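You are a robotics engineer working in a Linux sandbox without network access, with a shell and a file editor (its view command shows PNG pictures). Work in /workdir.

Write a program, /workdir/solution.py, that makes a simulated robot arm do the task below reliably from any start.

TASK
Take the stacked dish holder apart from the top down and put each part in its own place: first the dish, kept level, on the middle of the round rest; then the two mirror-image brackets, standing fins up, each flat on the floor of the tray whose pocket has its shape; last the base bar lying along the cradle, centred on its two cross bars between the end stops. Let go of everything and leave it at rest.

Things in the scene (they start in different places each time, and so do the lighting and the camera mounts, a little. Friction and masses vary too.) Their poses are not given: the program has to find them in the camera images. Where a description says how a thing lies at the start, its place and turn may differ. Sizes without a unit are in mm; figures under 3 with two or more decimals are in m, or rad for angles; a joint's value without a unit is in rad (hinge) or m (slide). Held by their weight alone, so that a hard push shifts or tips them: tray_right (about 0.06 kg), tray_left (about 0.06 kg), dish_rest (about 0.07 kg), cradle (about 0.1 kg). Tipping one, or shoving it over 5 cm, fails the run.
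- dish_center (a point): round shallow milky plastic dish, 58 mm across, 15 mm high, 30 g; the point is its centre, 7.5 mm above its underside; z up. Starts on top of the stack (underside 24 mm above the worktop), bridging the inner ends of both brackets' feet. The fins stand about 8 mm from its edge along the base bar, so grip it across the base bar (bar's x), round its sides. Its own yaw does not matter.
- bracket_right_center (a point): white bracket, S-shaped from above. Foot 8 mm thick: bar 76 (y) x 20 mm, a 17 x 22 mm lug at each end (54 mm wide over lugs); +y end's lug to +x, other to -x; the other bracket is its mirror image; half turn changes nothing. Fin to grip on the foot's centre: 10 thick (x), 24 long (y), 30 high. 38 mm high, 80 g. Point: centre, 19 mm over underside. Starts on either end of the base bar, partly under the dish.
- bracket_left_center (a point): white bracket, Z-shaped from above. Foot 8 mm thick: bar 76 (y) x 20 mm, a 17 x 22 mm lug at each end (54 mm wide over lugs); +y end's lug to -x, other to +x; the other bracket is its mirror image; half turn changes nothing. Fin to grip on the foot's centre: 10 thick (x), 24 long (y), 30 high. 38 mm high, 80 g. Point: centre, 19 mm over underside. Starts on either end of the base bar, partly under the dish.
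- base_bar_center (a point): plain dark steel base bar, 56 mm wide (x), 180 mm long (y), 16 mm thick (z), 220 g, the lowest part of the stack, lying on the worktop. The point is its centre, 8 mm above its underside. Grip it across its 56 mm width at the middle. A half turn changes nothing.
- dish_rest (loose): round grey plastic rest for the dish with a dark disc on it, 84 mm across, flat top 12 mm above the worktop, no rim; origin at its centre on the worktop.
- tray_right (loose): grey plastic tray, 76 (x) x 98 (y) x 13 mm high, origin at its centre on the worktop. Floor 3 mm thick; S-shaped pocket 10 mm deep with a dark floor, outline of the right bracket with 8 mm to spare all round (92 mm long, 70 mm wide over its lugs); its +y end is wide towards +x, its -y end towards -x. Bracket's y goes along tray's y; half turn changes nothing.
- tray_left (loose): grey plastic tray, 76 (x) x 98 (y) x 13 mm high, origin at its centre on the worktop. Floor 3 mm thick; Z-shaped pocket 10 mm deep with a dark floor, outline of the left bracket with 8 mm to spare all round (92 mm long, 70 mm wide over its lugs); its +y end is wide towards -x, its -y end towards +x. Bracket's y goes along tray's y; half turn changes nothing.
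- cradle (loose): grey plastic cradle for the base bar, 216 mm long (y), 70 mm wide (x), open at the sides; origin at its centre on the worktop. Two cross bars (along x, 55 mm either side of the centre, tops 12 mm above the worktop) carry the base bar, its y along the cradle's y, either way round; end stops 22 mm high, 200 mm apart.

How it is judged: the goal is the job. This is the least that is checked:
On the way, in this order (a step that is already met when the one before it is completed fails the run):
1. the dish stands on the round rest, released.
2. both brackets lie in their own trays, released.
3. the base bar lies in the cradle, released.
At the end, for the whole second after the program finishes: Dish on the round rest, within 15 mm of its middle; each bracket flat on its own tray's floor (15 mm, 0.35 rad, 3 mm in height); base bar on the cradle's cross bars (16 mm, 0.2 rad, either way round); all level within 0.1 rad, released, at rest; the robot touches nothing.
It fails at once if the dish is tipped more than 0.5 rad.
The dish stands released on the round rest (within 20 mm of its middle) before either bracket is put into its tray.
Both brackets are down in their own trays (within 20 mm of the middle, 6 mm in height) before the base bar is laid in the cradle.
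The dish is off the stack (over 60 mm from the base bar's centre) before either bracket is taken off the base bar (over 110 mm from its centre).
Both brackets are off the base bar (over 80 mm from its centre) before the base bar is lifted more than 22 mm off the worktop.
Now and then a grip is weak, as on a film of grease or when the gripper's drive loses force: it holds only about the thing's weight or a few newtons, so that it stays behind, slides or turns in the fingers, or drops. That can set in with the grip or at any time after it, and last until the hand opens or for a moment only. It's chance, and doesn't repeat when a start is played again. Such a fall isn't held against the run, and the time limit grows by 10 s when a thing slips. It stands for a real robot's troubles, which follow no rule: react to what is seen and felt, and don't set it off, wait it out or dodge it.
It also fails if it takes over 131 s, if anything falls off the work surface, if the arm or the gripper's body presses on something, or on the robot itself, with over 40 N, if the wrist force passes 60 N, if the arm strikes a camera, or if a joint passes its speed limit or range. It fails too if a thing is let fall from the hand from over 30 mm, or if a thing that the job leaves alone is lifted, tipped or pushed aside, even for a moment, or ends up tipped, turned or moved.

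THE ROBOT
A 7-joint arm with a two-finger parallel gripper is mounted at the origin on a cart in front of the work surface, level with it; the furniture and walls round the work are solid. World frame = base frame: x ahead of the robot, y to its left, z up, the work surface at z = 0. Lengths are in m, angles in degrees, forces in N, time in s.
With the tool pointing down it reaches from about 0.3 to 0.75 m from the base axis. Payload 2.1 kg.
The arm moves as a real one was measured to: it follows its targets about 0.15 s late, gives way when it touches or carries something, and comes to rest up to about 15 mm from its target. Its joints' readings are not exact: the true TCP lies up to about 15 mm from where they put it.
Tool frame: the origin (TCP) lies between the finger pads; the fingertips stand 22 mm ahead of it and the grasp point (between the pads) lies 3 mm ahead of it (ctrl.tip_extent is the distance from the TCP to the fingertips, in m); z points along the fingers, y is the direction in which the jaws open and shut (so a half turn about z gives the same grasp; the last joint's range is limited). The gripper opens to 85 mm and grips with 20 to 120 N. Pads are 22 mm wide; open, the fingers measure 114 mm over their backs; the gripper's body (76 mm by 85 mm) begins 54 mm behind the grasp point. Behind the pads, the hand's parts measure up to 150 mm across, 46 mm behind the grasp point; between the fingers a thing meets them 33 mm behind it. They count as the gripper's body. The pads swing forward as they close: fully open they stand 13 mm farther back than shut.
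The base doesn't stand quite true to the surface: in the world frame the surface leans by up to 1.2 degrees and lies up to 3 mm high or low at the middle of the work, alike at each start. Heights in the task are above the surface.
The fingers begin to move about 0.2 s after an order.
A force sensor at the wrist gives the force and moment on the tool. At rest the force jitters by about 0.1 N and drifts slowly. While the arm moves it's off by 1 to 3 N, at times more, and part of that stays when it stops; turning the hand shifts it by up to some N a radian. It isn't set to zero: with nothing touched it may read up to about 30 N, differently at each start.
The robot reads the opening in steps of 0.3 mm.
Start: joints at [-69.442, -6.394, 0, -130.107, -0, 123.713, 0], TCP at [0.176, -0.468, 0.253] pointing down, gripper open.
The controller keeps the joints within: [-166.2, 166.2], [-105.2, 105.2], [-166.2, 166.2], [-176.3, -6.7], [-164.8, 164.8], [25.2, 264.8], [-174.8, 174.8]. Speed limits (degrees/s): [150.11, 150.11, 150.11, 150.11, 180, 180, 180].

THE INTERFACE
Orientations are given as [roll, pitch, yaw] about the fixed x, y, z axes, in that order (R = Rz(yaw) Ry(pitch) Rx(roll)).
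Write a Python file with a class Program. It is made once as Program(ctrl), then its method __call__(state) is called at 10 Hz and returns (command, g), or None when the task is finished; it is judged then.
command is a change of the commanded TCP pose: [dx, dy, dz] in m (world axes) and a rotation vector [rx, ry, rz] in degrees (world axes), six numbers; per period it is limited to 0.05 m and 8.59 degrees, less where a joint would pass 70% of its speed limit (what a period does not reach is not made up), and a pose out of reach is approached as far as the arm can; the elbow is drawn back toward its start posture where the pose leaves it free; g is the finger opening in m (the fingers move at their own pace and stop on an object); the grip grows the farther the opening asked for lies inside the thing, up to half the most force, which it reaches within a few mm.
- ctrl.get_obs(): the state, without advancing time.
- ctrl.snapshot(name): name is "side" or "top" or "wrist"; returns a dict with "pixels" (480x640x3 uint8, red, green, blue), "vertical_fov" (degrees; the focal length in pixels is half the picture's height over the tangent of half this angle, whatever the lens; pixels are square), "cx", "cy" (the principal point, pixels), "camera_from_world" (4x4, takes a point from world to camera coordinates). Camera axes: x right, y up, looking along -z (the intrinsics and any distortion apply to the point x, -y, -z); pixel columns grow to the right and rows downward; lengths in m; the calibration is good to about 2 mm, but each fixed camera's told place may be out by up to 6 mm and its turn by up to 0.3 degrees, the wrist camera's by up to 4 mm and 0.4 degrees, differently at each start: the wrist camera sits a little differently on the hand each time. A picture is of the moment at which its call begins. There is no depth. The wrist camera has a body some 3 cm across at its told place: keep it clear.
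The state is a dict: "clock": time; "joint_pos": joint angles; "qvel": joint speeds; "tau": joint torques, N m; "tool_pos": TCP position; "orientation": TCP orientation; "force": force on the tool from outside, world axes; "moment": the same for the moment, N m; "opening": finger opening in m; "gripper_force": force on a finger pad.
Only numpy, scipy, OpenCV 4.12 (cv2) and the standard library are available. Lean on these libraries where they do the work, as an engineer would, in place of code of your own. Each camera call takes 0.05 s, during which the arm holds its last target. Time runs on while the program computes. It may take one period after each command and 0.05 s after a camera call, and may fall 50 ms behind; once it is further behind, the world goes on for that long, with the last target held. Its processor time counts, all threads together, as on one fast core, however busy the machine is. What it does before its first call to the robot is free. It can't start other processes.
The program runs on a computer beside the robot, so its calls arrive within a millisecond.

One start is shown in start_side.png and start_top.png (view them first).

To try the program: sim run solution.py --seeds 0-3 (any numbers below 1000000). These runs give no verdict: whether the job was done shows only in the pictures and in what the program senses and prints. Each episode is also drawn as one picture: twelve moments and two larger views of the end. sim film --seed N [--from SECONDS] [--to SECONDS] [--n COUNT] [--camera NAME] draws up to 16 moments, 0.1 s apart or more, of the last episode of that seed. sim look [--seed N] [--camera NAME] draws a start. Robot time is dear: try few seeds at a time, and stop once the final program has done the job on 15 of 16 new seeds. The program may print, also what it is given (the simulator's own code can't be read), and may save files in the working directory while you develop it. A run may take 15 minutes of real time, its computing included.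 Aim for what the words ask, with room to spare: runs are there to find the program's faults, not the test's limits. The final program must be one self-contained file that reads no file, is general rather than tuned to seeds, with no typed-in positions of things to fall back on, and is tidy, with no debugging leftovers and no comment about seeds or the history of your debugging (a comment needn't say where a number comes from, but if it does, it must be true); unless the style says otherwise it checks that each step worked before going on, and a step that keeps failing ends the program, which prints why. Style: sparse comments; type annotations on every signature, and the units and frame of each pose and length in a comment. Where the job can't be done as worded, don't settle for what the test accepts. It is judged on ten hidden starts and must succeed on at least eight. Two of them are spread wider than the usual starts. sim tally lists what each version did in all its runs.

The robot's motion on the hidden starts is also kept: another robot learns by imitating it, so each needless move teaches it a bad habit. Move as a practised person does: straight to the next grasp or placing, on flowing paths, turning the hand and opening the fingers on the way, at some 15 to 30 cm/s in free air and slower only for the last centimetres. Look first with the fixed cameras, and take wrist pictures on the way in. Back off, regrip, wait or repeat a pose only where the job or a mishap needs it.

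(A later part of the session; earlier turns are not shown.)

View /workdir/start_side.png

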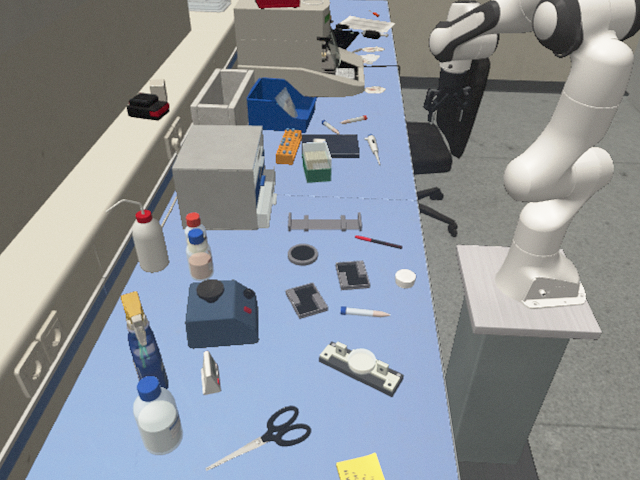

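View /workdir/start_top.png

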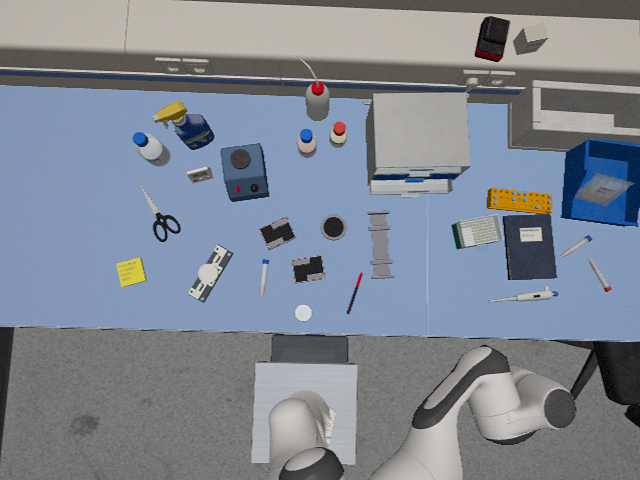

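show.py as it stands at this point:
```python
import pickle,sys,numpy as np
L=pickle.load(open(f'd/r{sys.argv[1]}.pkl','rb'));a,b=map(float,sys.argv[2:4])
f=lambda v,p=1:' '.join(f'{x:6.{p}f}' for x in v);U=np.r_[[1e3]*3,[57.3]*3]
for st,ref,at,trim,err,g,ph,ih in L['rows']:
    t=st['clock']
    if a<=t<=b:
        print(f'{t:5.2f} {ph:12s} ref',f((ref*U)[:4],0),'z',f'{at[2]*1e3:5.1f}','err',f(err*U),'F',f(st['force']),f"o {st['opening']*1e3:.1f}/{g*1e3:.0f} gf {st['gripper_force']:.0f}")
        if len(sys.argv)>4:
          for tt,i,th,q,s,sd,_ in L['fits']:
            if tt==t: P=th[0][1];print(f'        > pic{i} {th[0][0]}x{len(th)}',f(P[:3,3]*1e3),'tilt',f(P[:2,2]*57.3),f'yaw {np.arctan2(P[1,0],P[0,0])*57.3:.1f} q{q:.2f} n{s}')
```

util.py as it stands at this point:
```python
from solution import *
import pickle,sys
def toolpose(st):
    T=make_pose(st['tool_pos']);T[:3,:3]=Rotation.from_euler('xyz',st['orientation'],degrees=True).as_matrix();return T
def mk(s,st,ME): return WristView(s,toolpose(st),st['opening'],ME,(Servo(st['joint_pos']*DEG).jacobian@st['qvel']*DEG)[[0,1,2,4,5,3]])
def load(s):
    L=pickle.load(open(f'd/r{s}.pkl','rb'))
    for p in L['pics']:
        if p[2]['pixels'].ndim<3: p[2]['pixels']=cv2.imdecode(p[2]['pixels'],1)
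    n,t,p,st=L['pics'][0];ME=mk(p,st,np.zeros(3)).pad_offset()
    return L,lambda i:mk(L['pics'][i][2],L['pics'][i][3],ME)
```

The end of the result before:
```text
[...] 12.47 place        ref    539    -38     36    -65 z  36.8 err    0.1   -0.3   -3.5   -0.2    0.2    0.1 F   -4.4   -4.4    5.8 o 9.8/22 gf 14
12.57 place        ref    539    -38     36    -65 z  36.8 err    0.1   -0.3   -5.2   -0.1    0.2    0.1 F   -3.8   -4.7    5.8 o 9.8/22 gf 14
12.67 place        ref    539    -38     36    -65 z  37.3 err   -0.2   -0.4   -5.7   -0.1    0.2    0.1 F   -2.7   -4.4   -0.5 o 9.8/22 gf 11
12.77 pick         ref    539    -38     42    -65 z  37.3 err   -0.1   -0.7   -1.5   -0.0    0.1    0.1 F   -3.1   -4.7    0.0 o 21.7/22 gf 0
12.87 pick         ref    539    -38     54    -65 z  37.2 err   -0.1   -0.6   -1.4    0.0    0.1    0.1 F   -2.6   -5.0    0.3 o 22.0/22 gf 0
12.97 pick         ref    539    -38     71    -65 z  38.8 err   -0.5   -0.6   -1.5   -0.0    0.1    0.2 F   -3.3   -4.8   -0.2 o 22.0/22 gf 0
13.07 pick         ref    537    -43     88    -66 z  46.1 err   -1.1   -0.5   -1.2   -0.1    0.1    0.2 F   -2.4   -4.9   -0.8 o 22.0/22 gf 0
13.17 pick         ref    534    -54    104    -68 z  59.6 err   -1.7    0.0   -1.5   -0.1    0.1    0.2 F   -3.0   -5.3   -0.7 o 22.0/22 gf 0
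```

```bash
cd /workdir && python3 show.py 18 8.8 12.0 f | cut -c1-150;python3 show.py 18 13.2 14.4 f | cut -c1-150; python3 - <<'P'
from util import *
L=pickle.load(open('d/r17.pkl','rb'))
np.set_printoptions(precision=1,suppress=True,linewidth=200)
for st,ref,at,trim,err,g,ph,ih in L['rows']:
    if 21<st['clock']<26.2:
        s=Servo(np.radians(st['joint_pos']))
        print(f"{st['clock']:.2f}",np.array(st['joint_pos']),np.array(st['qvel']),ref[4:]/DEG,trim*np.r_[[1e3]*3,[57]*3],np.linalg.svd(s.jacobian)[1][-1].round(3))
P
```

```text
 8.82 pick         ref    486   -229     62   -117 z  62.6 err   -1.2    1.3    0.6   -0.3    0.1   -0.1 F   -1.8   -4.3   -0.4 o 33.9/2 gf 0
 8.92 pick         ref    486   -229     62   -117 z  62.3 err   -0.8    1.3   -0.6   -0.3    0.1   -0.1 F   -2.2   -4.4    0.4 o 33.9/2 gf 0
 9.02 pick         ref    486   -229     62   -117 z  62.1 err   -0.7    0.9   -0.4   -0.3    0.1   -0.1 F   -2.2   -4.4    0.5 o 20.7/2 gf 0
 9.12 place/carry  ref    486   -229     68   -117 z  62.2 err   -0.7    0.5   -0.5   -0.3    0.1   -0.1 F   -1.1   -4.8    0.8 o 8.5/2 gf 60
 9.22 place/carry  ref    486   -229     80   -117 z  62.3 err   -0.7    0.4   -0.6   -0.4    0.1   -0.1 F   -2.3   -4.2   -0.6 o 8.5/2 gf 60
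 9.32 place/carry  ref    487   -225     94   -116 z  63.5 err   -1.1    0.5   -0.4   -0.4    0.1   -0.0 F   -1.8   -4.1   -1.2 o 8.5/2 gf 60
 9.42 place/carry  ref    490   -216    104   -114 z  70.0 err   -1.6    0.4    0.7   -0.3    0.1    0.1 F   -2.9   -4.5   -2.2 o 9.5/2 gf 17
 9.52 place/carry  ref    496   -192    112   -108 z  81.8 err   -2.3   -0.8    1.5   -0.3   -0.1    0.1 F   -2.6   -5.4   -1.1 o 9.5/2 gf 16
        > pic20 right bracketx1  488.8 -226.9   41.1 tilt    0.4    0.6 yaw -27.0 q1.00 n44
 9.67 place/carry  ref    501   -172    112   -102 z  99.5 err   -1.7   -1.2    2.4    0.6   -0.2    0.2 F   -1.9   -4.8    0.1 o 9.5/2 gf 15
 9.77 place/carry  ref    506   -149    112    -96 z 106.5 err   -0.3    0.2    1.7    0.5   -0.2    0.1 F   -3.2   -5.9    0.8 o 9.5/2 gf 15
 9.87 place/carry  ref    515   -115    112    -86 z 111.3 err   -1.4   -2.8    0.7    0.0   -0.3    0.2 F   -2.4   -4.3    1.0 o 9.5/2 gf 15
        > pic21 right bracketx1  498.2 -184.0   70.5 tilt    0.4    0.4 yaw -16.6 q0.98 n43
        > pic21 right trayx1  532.0  -37.1    1.6 tilt    0.6    0.8 yaw 25.1 q1.00 n44
10.02 place/carry  ref    523    -81    109    -77 z 113.0 err    0.2   -0.3   -1.0    0.9   -0.1    0.2 F   -1.1   -3.4   -0.6 o 9.5/2 gf 15
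        > pic22 right bracketx1  504.8 -154.6   72.0 tilt    0.4    0.7 yaw -8.9 q0.91 n40
        > pic22 right trayx1  533.2  -37.8    1.4 tilt    0.6    0.8 yaw 25.1 q1.00 n65
10.17 place/carry  ref    530    -56     93    -70 z 112.9 err    3.3    9.5   -0.9    2.7    0.1    0.1 F   -3.6   -4.7   -0.1 o 9.5/2 gf 15
        > pic23 right bracketx1  509.6 -129.9   71.8 tilt    0.5    0.8 yaw -1.0 q0.93 n41
        > pic23 right trayx1  534.3  -38.0    1.7 tilt    0.6    0.8 yaw 25.2 q1.00 n88
10.32 place/carry  ref    535    -41     76    -66 z 112.4 err    6.1   15.5   -2.8    4.1    0.1    0.1 F   -3.2   -4.1   -0.8 o 9.5/2 gf 15
        > pic24 right bracketx1  515.4 -101.5   71.3 tilt    0.5    0.9 yaw 7.6 q0.93 n41
        > pic24 right trayx1  535.5  -37.9    2.1 tilt    0.6    0.8 yaw 25.3 q1.00 n81
10.47 place/carry  ref    537    -38     65    -65 z 103.7 err    7.4   11.0   -8.2    3.1    0.2    0.1 F   -2.4   -4.4    0.3 o 9.5/2 gf 15
        > pic25 right bracketx1  521.1  -70.8   62.5 tilt    0.5    1.0 yaw 16.1 q1.00 n44
        > pic25 right trayx1  536.8  -37.7    2.4 tilt    0.6    0.8 yaw 25.3 q1.00 n75
10.62 place/carry  ref    538    -38     65    -65 z  83.7 err    3.1   -1.3   -4.6    0.2    0.1    0.1 F   -1.2   -1.2   -0.9 o 9.5/2 gf 15
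        > pic26 right bracketx1  530.2  -42.2   42.3 tilt    0.6    0.9 yaw 23.3 q1.00 n44
        > pic26 right trayx1  538.3  -37.8    2.6 tilt    0.6    0.8 yaw 25.2 q1.00 n69
10.77 place/carry  ref    539    -38     65    -65 z  63.7 err   -1.6   -7.2    2.9   -1.1   -0.1   -0.1 F   -2.3   -3.5   -1.9 o 9.5/2 gf 15
10.87 place/carry  ref    539    -38     65    -65 z  57.9 err   -2.8   -4.8    6.6   -0.9   -0.2   -0.2 F   -1.9   -4.3   -1.8 o 9.5/2 gf 15
10.97 place/carry  ref    539    -38     59    -65 z  59.1 err   -3.1   -1.0    5.5   -0.5   -0.1   -0.0 F   -3.0   -4.9   -1.6 o 9.5/2 gf 15
11.07 place/carry  ref    539    -38     54    -65 z  62.1 err   -3.8    1.4    2.5   -0.3    0.1    0.3 F   -2.3   -5.3   -0.2 o 9.5/2 gf 15
11.17 place/carry  ref    539    -38     51    -65 z  62.2 err   -2.9    1.1    0.8   -0.3    0.1    0.2 F   -2.2   -5.3   -0.0 o 9.5/2 gf 15
11.27 place/carry  ref    539    -38     50    -65 z  59.0 err   -0.6    0.1   -1.7   -0.4    0.1   -0.0 F   -2.6   -4.6    0.1 o 9.5/2 gf 15
11.37 place/carry  ref    539    -38     48    -65 z  55.1 err    0.2   -0.8   -2.3   -0.6    0.1   -0.1 F   -3.1   -5.1   -0.3 o 9.5/2 gf 15
11.47 place/carry  ref    539    -38     46    -65 z  51.9 err    0.3   -1.2   -1.4   -0.5    0.1   -0.1 F   -2.8   -4.2   -0.3 o 9.5/2 gf 15
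11.57 place/carry  ref    539    -38     45    -65 z  49.4 err    0.8   -0.8    0.2   -0.5    0.0   -0.2 F   -2.6   -4.2   -0.1 o 9.5/2 gf 15
11.67 place/carry  ref    539    -38     43    -65 z  47.3 err    0.9   -0.1    0.5   -0.4    0.1   -0.2 F   -2.8   -4.6    0.1 o 9.5/2 gf 15
11.77 place/carry  ref    539    -38     41    -65 z  46.3 err    0.6    0.1   -0.3   -0.4    0.2   -0.1 F   -3.0   -4.7    1.9 o 9.5/2 gf 16
11.87 place/carry  ref    539    -38     39    -65 z  46.2 err    0.3   -0.2   -2.0   -0.4    0.2   -0.0 F   -3.3   -4.7    2.1 o 9.5/2 gf 15
11.97 place/carry  ref    539    -38     37    -65 z  45.5 err    0.2   -0.2   -3.1   -0.4    0.2   -0.0 F   -3.3   -4.7    2.1 o 9.5/2 gf 15
13.27 find_again/brake ref    530    -63    118    -69 z  76.4 err   -1.8    1.2   -1.4    0.0    0.1    0.2 F   -1.9   -3.5    1.5 o 22.0/34 gf 0
        > pic27 right trayx1  538.4  -38.7    4.1 tilt    0.6    0.8 yaw 25.0 q1.00 n67
        > pic27 right bracketx1  539.9  -37.0   -4.2 tilt    1.5    1.4 yaw 25.4 q0.38 n6
        > pic27 right bracketx1  538.4  -37.6   -4.5 tilt    0.5    1.0 yaw 25.4 q0.00 n0
13.42 find_again/brake ref    529    -66    122    -70 z  99.6 err   -1.3    0.2    0.0   -0.5    0.2    0.1 F   -2.3   -4.3    0.9 o 22.0/34 gf 0
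13.52 find_again/glide ref    531    -60    124    -70 z 110.7 err   -0.1   -0.3    0.0   -0.6    0.1    0.0 F   -2.5   -4.9    0.6 o 22.0/34 gf 0
13.62 find_again/glide ref    534    -50    124    -70 z 119.3 err   -0.3   -0.6   -0.5   -0.6    0.1    0.0 F   -3.1   -5.4    1.6 o 33.6/34 gf 0
13.72 find_again/glide ref    537    -41    124    -70 z 123.0 err   -0.5   -1.7   -0.7   -0.5    0.1    0.1 F   -3.6   -5.3    1.0 o 33.9/34 gf 0
13.82 find_again/glide ref    538    -38    124    -70 z 123.6 err    0.4   -0.3    0.5   -0.3    0.0    0.0 F   -3.1   -5.6    0.1 o 33.9/34 gf 0
13.92 find_again   ref    538    -38    124    -70 z 124.0 err    1.5    1.2    0.1   -0.2   -0.0   -0.1 F   -2.3   -3.9    0.2 o 33.9/34 gf 0
14.02 find_again   ref    538    -38    124    -70 z 124.8 err    1.7    1.5   -0.7   -0.2   -0.0   -0.1 F   -2.5   -4.3    0.6 o 33.9/34 gf 0
14.12 pick         ref    534    -49    125    -72 z 125.3 err    1.5    0.6   -1.2   -0.3    0.0   -0.0 F   -2.5   -4.8    0.8 o 33.9/34 gf 0
        > pic28 right bracketx1  538.0  -39.7    7.1 tilt    3.1    2.4 yaw 25.0 q0.91 n83
        > pic28 right bracketx1  537.9  -39.6    7.5 tilt    3.3    2.3 yaw 25.0 q0.90 n82
        > pic28 right bracketx1  537.9  -39.5    7.7 tilt    3.2    2.1 yaw 25.0 q0.90 n82
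        > pic28 right bracketx1  537.9  -39.6    7.5 tilt    3.3    2.3 yaw 25.0 q0.90 n82
        > pic28 right bracketx1  508.2 -124.8    9.1 tilt    0.0    0.0 yaw 150.0 q0.00 n0
        > pic28 right bracketx1  508.2 -124.8    9.1 tilt    0.0    0.0 yaw 150.0 q0.00 n0
        > pic28 right bracketx1  517.2 -139.8    9.1 tilt    0.0    0.0 yaw 112.5 q0.00 n0
        > pic28 right bracketx1  517.2 -139.8    9.1 tilt    0.0    0.0 yaw 112.5 q0.00 n0
        > pic28 right bracketx1  598.8   82.0   16.2 tilt    5.8    7.8 yaw -7.3 q0.09 n9
        > pic28 right bracketx1  592.1   91.8   26.1 tilt   11.4    0.6 yaw -9.2 q0.16 n13
        > pic28 right trayx1  538.4  -39.9    3.8 tilt    0.6    0.8 yaw 24.9 q1.00 n77
14.27 pick         ref    530    -62    125    -74 z 125.2 err    1.4   -0.1   -1.1   -0.3    0.0   -0.1 F   -2.7   -4.6    0.1 o 33.9/34 gf 0
14.37 pick         ref    523    -80    125    -77 z 125.1 err   -0.1   -2.2   -0.4   -0.4    0.1   -0.1 F   -2.8   -3.5    0.9 o 33.9/34 gf 0
21.05 [   9.5    2.1    0.5 -142.2    0.3  144.1  -77.8] [ 0.2 -0.1  0.2 -0.1  0.   0.1  0.7] [-1.1 -2.1] [ 0.8  0.3 -3.9 -0.1 -0.  -0.1] 0.224
21.25 [   9.5    2.1    0.5 -142.2    0.3  144.1  -77.7] [-0.  -0.1 -0.1 -0.5 -3.2  2.   4.2] [-3.3 -6.2] [ 0.8  0.5 -3.9 -0.1 -0.1 -0.1] 0.224
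21.40 [   9.8    1.4    0.7 -143.8   -2.   146.3  -74.3] [  2.9  -9.4   3.3 -18.2 -23.6  20.8  34.6] [ -6.2 -11.7] [ 0.4  0.8 -3.8 -0.2 -0.1 -0.3] 0.225
21.55 [  10.    -0.4    1.6 -147.9   -9.3  151.5  -64.3] [  0.7 -13.1   8.3 -30.  -50.4  34.   68. ] [ -8.1 -15.2] [ 0.1  1.1 -3.7 -0.2 -0.1 -0.4] 0.216
21.70 [   9.9   -1.9    2.6 -152.1  -19.6  156.6  -51.6] [ -2.2  -5.4   5.  -21.8 -62.   27.5  73.9] [ -8.7 -16.4] [-0.2  1.6 -4.4 -0.3 -0.1 -0.5] 0.166
21.85 [   8.5   -1.9    3.4 -154.2  -31.4  160.4  -38.8] [-10.    3.2   4.4  -8.6 -68.2  18.5  70. ] [ -8.7 -16.5] [-0.9  2.3 -5.1 -0.5 -0.1 -0.8] 0.124
22.00 [   7.2    0.3    3.7 -154.6  -43.6  163.3  -26.8] [ -6.   21.7   0.5  -0.  -54.   18.8  56.9] [ -8.7 -16.5] [-1.6  3.1 -5.9 -0.6 -0.  -1. ] 0.099
22.15 [   6.9    2.4    3.7 -154.5  -46.9  165.2  -23.2] [ 0.   5.   0.6  0.8 -3.4  5.8  5. ] [ -8.6 -16.6] [-2.   3.8 -6.6 -0.8 -0.1 -1.2] 0.09
22.30 [   6.9    2.6    3.8 -154.5  -46.9  165.8  -23.1] [0.  0.  0.1 0.2 0.1 1.6 1. ] [ -8.6 -16.7] [-2.4  4.4 -7.3 -0.9 -0.2 -1.4] 0.088
22.45 [   6.9    2.6    3.9 -154.3  -47.7  165.8  -22.1] [-0.   1.2  0.8  2.3 -7.4 -0.   9.3] [ -8.5 -16.7] [-3.2  4.9 -8.  -1.1 -0.3 -1.6] 0.087
22.60 [   6.9    2.9    3.9 -154.1  -49.1  165.8  -20.4] [ 0.4  1.4  0.  -0.  -7.8 -0.   9.3] [ -8.5 -16.8] [-3.9  5.3 -8.7 -1.2 -0.4 -1.8] 0.087
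22.75 [   7.     3.     3.9 -154.1  -50.4  165.8  -19. ] [ 0.5  0.8  0.1  0.1 -6.3 -0.   7.4] [ -8.4 -16.8] [-4.5  5.6 -9.4 -1.3 -0.5 -2. ] 0.086
22.90 [   7.1    3.1    3.9 -154.1  -51.4  165.8  -17.8] [ 0.3  0.3  0.  -0.  -5.6  0.5  6.1] [ -8.4 -16.8] [ -5.    5.9 -10.   -1.4  -0.5  -2.1] 0.086
23.05 [   7.2    3.2    3.7 -154.1  -52.5  166.   -16.8] [  1.3   1.6  -2.6   0.1 -11.6   2.8  10.1] [ -8.3 -16.8] [ -5.5   6.1 -10.6  -1.5  -0.5  -2.2] 0.085
23.20 [   7.5    4.8    2.8 -153.5  -57.2  167.   -12.4] [  2.3  18.6  -7.2   7.5 -30.8   7.8  29.1] [ -8.3 -16.8] [ -5.9   6.3 -11.3  -1.5  -0.6  -2.3] 0.081
23.35 [   8.3    7.4    1.4 -152.3  -62.1  167.9   -7.9] [  4.8  13.4  -7.3   6.7 -22.9   4.2  22. ] [ -8.3 -16.8] [ -6.3   6.5 -11.7  -1.6  -0.6  -2.4] 0.079
23.45 [   8.7    8.4    0.7 -151.8  -64.   168.2   -6.1] [  4.9   6.6  -5.7   3.5 -14.8   1.7  14.3] [ -8.3 -16.8] [ -6.7   6.6 -11.9  -1.6  -0.6  -2.5] 0.079
23.55 [   9.2    8.7    0.3 -151.6  -64.9  168.3   -5.2] [ 4.3 -0.1 -3.7 -0.2 -5.2 -0.2  6. ] [ -8.3 -16.8] [ -7.1   6.8 -12.1  -1.7  -0.7  -2.6] 0.079
23.65 [   9.6    8.7   -0.1 -151.6  -65.3  168.3   -4.6] [ 3.6  0.1 -3.2 -0.1 -3.  -0.1  4.7] [ -8.3 -16.8] [ -7.1   6.8 -12.1  -1.7  -0.7  -2.6] 0.079
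23.75 [   9.9    8.7   -0.4 -151.6  -65.6  168.3   -4.2] [ 2.3 -1.2 -2.6 -0.3 -0.6  1.2  0.1] [ -8.3 -16.8] [ -7.1   6.8 -12.1  -1.7  -0.7  -2.6] 0.079
23.85 [  10.     8.7   -0.4 -151.6  -65.6  168.3   -4.2] [ 0.1 -0.4 -0.  -0.1  1.2 -0.2 -0. ] [ -8.3 -16.8] [ -7.1   6.8 -12.1  -1.7  -0.7  -2.6] 0.079
23.95 [  10.     8.2   -0.4 -151.8  -64.8  168.3   -4.9] [  1.2 -10.4   0.   -4.7  19.   -1.4 -17. ] [ -8.1 -16.4] [ -7.6   6.9 -12.4  -1.7  -0.7  -2.7] 0.079
24.05 [  10.2    6.5   -0.4 -152.6  -61.6  167.8   -7.8] [  2.4 -23.3  -0.  -10.4  42.1  -7.4 -41.2] [ -7.4 -14.8] [ -8.2   7.1 -12.9  -1.7  -0.7  -2.7] 0.08
24.20 [  10.4    2.2   -0.4 -154.4  -54.2  166.3  -15.8] [  0.2 -29.    0.  -13.1  42.9  -9.9 -50.2] [ -6.8 -13.4] [ -8.8   7.6 -13.4  -1.7  -0.7  -2.7] 0.086
24.30 [  10.4   -0.2   -0.5 -155.5  -48.   165.5  -23.2] [ -0.  -19.6  -1.3  -7.7  78.9  -6.3 -96. ] [ -6.  -11.5] [ -8.7   7.5 -13.6  -1.6  -0.6  -2.6] 0.091
24.40 [  10.4   -1.5   -1.  -155.8  -39.7  164.9  -33.9] [  -0.1   -7.    -9.9    0.9   82.1   -4.8 -113.3] [-5.  -9.4] [ -8.1   6.8 -13.5  -1.5  -0.6  -2.5] 0.1
24.50 [  10.4   -1.7   -2.3 -155.4  -32.2  164.3  -45.1] [  -0.1    2.3  -15.4    8.    68.2   -8.  -109.7] [-4.1 -7.3] [ -7.4   6.  -13.2  -1.3  -0.7  -2.4] 0.114
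24.60 [  10.4   -1.2   -3.9 -154.1  -26.1  163.2  -55.6] [ -0.6   8.6 -14.3  17.2  54.3 -13.7 -98.4] [-3.1 -5.1] [ -6.7   5.3 -12.9  -1.   -0.6  -2.2] 0.132
24.70 [  10.1   -0.1   -5.  -152.1  -21.2  161.7  -64.9] [ -6.1  13.1  -8.2  23.   44.  -18.3 -88.5] [-1.8 -2.3] [ -6.    4.6 -12.8  -0.8  -0.5  -1.9] 0.153
24.85 [   8.8    2.1   -5.8 -148.4  -16.1  158.6  -76.3] [ -8.6  14.3  -2.9  21.1  20.6 -16.  -54. ] [-1.  -0.4] [ -5.3   3.9 -12.8  -0.5  -0.3  -1.7] 0.184
25.00 [   7.4    4.3   -6.  -145.3  -12.8  156.1  -84.6] [ -8.9  13.8  -0.8  19.   16.7 -14.  -47. ] [-0.6  0.6] [ -4.5   3.2 -13.   -0.3  -0.1  -1.5] 0.202
25.15 [   5.7    6.6   -6.1 -142.    -9.8  153.6  -92.9] [-12.9  17.   -0.7  22.4  16.4 -13.4 -50.9] [-0.6  0.6] [ -3.8   2.4 -13.7  -0.1   0.2  -1.2] 0.211
25.30 [   3.3    9.7   -6.2 -138.2   -6.8  151.6 -101.8] [-16.   22.7   0.   26.1  15.5 -12.  -53.2] [-0.6  0.6] [ -3.1   1.7 -14.4   0.2   0.4  -1. ] 0.214
25.45 [   0.7   13.5   -6.1 -133.6   -4.2  149.1 -110.8] [-17.4  26.4  -0.   31.1  13.1 -16.7 -53.1] [-0.6  0.6] [ -2.4   1.  -15.    0.4   0.7  -0.7] 0.213
25.60 [  -2.3   17.9   -6.  -128.2   -2.2  145.5 -119.6] [-19.5  29.    2.2  36.1  10.4 -20.8 -48.3] [-0.6  0.6] [ -1.7   0.3 -15.    0.7   0.9  -0.8] 0.208
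25.75 [  -5.    21.8   -5.3 -123.4   -0.9  142.7 -125.8] [-12.9  20.9   5.4  23.4   6.4  -8.8 -26.5] [-0.6  0.6] [ -2.1   1.  -15.    0.5   1.1  -1. ] 0.203
25.85 [  -5.9   23.2   -4.7 -122.    -0.2  142.5 -127.7] [-5.4  5.9  5.7  5.3  4.4 -0.2 -9.8] [-0.6  0.6] [ -2.1   1.  -15.    0.5   1.1  -1. ] 0.201
26.00 [  -6.1   22.8   -4.  -122.4    0.3  142.6 -127.9] [-0.  -6.   4.1 -6.1 -0.3 -0.   0. ] [-0.6  0.6] [ -2.1   1.  -15.    0.5   1.1  -1. ] 0.202
26.10 [  -6.1   21.9   -3.8 -122.7    0.3  142.1 -127.9] [ -0.  -12.    0.   -0.2  -0.1 -14.2   0. ] [-0.6  0.6] [ -2.8   1.7 -14.5   0.3   1.1  -1.2] 0.202
```

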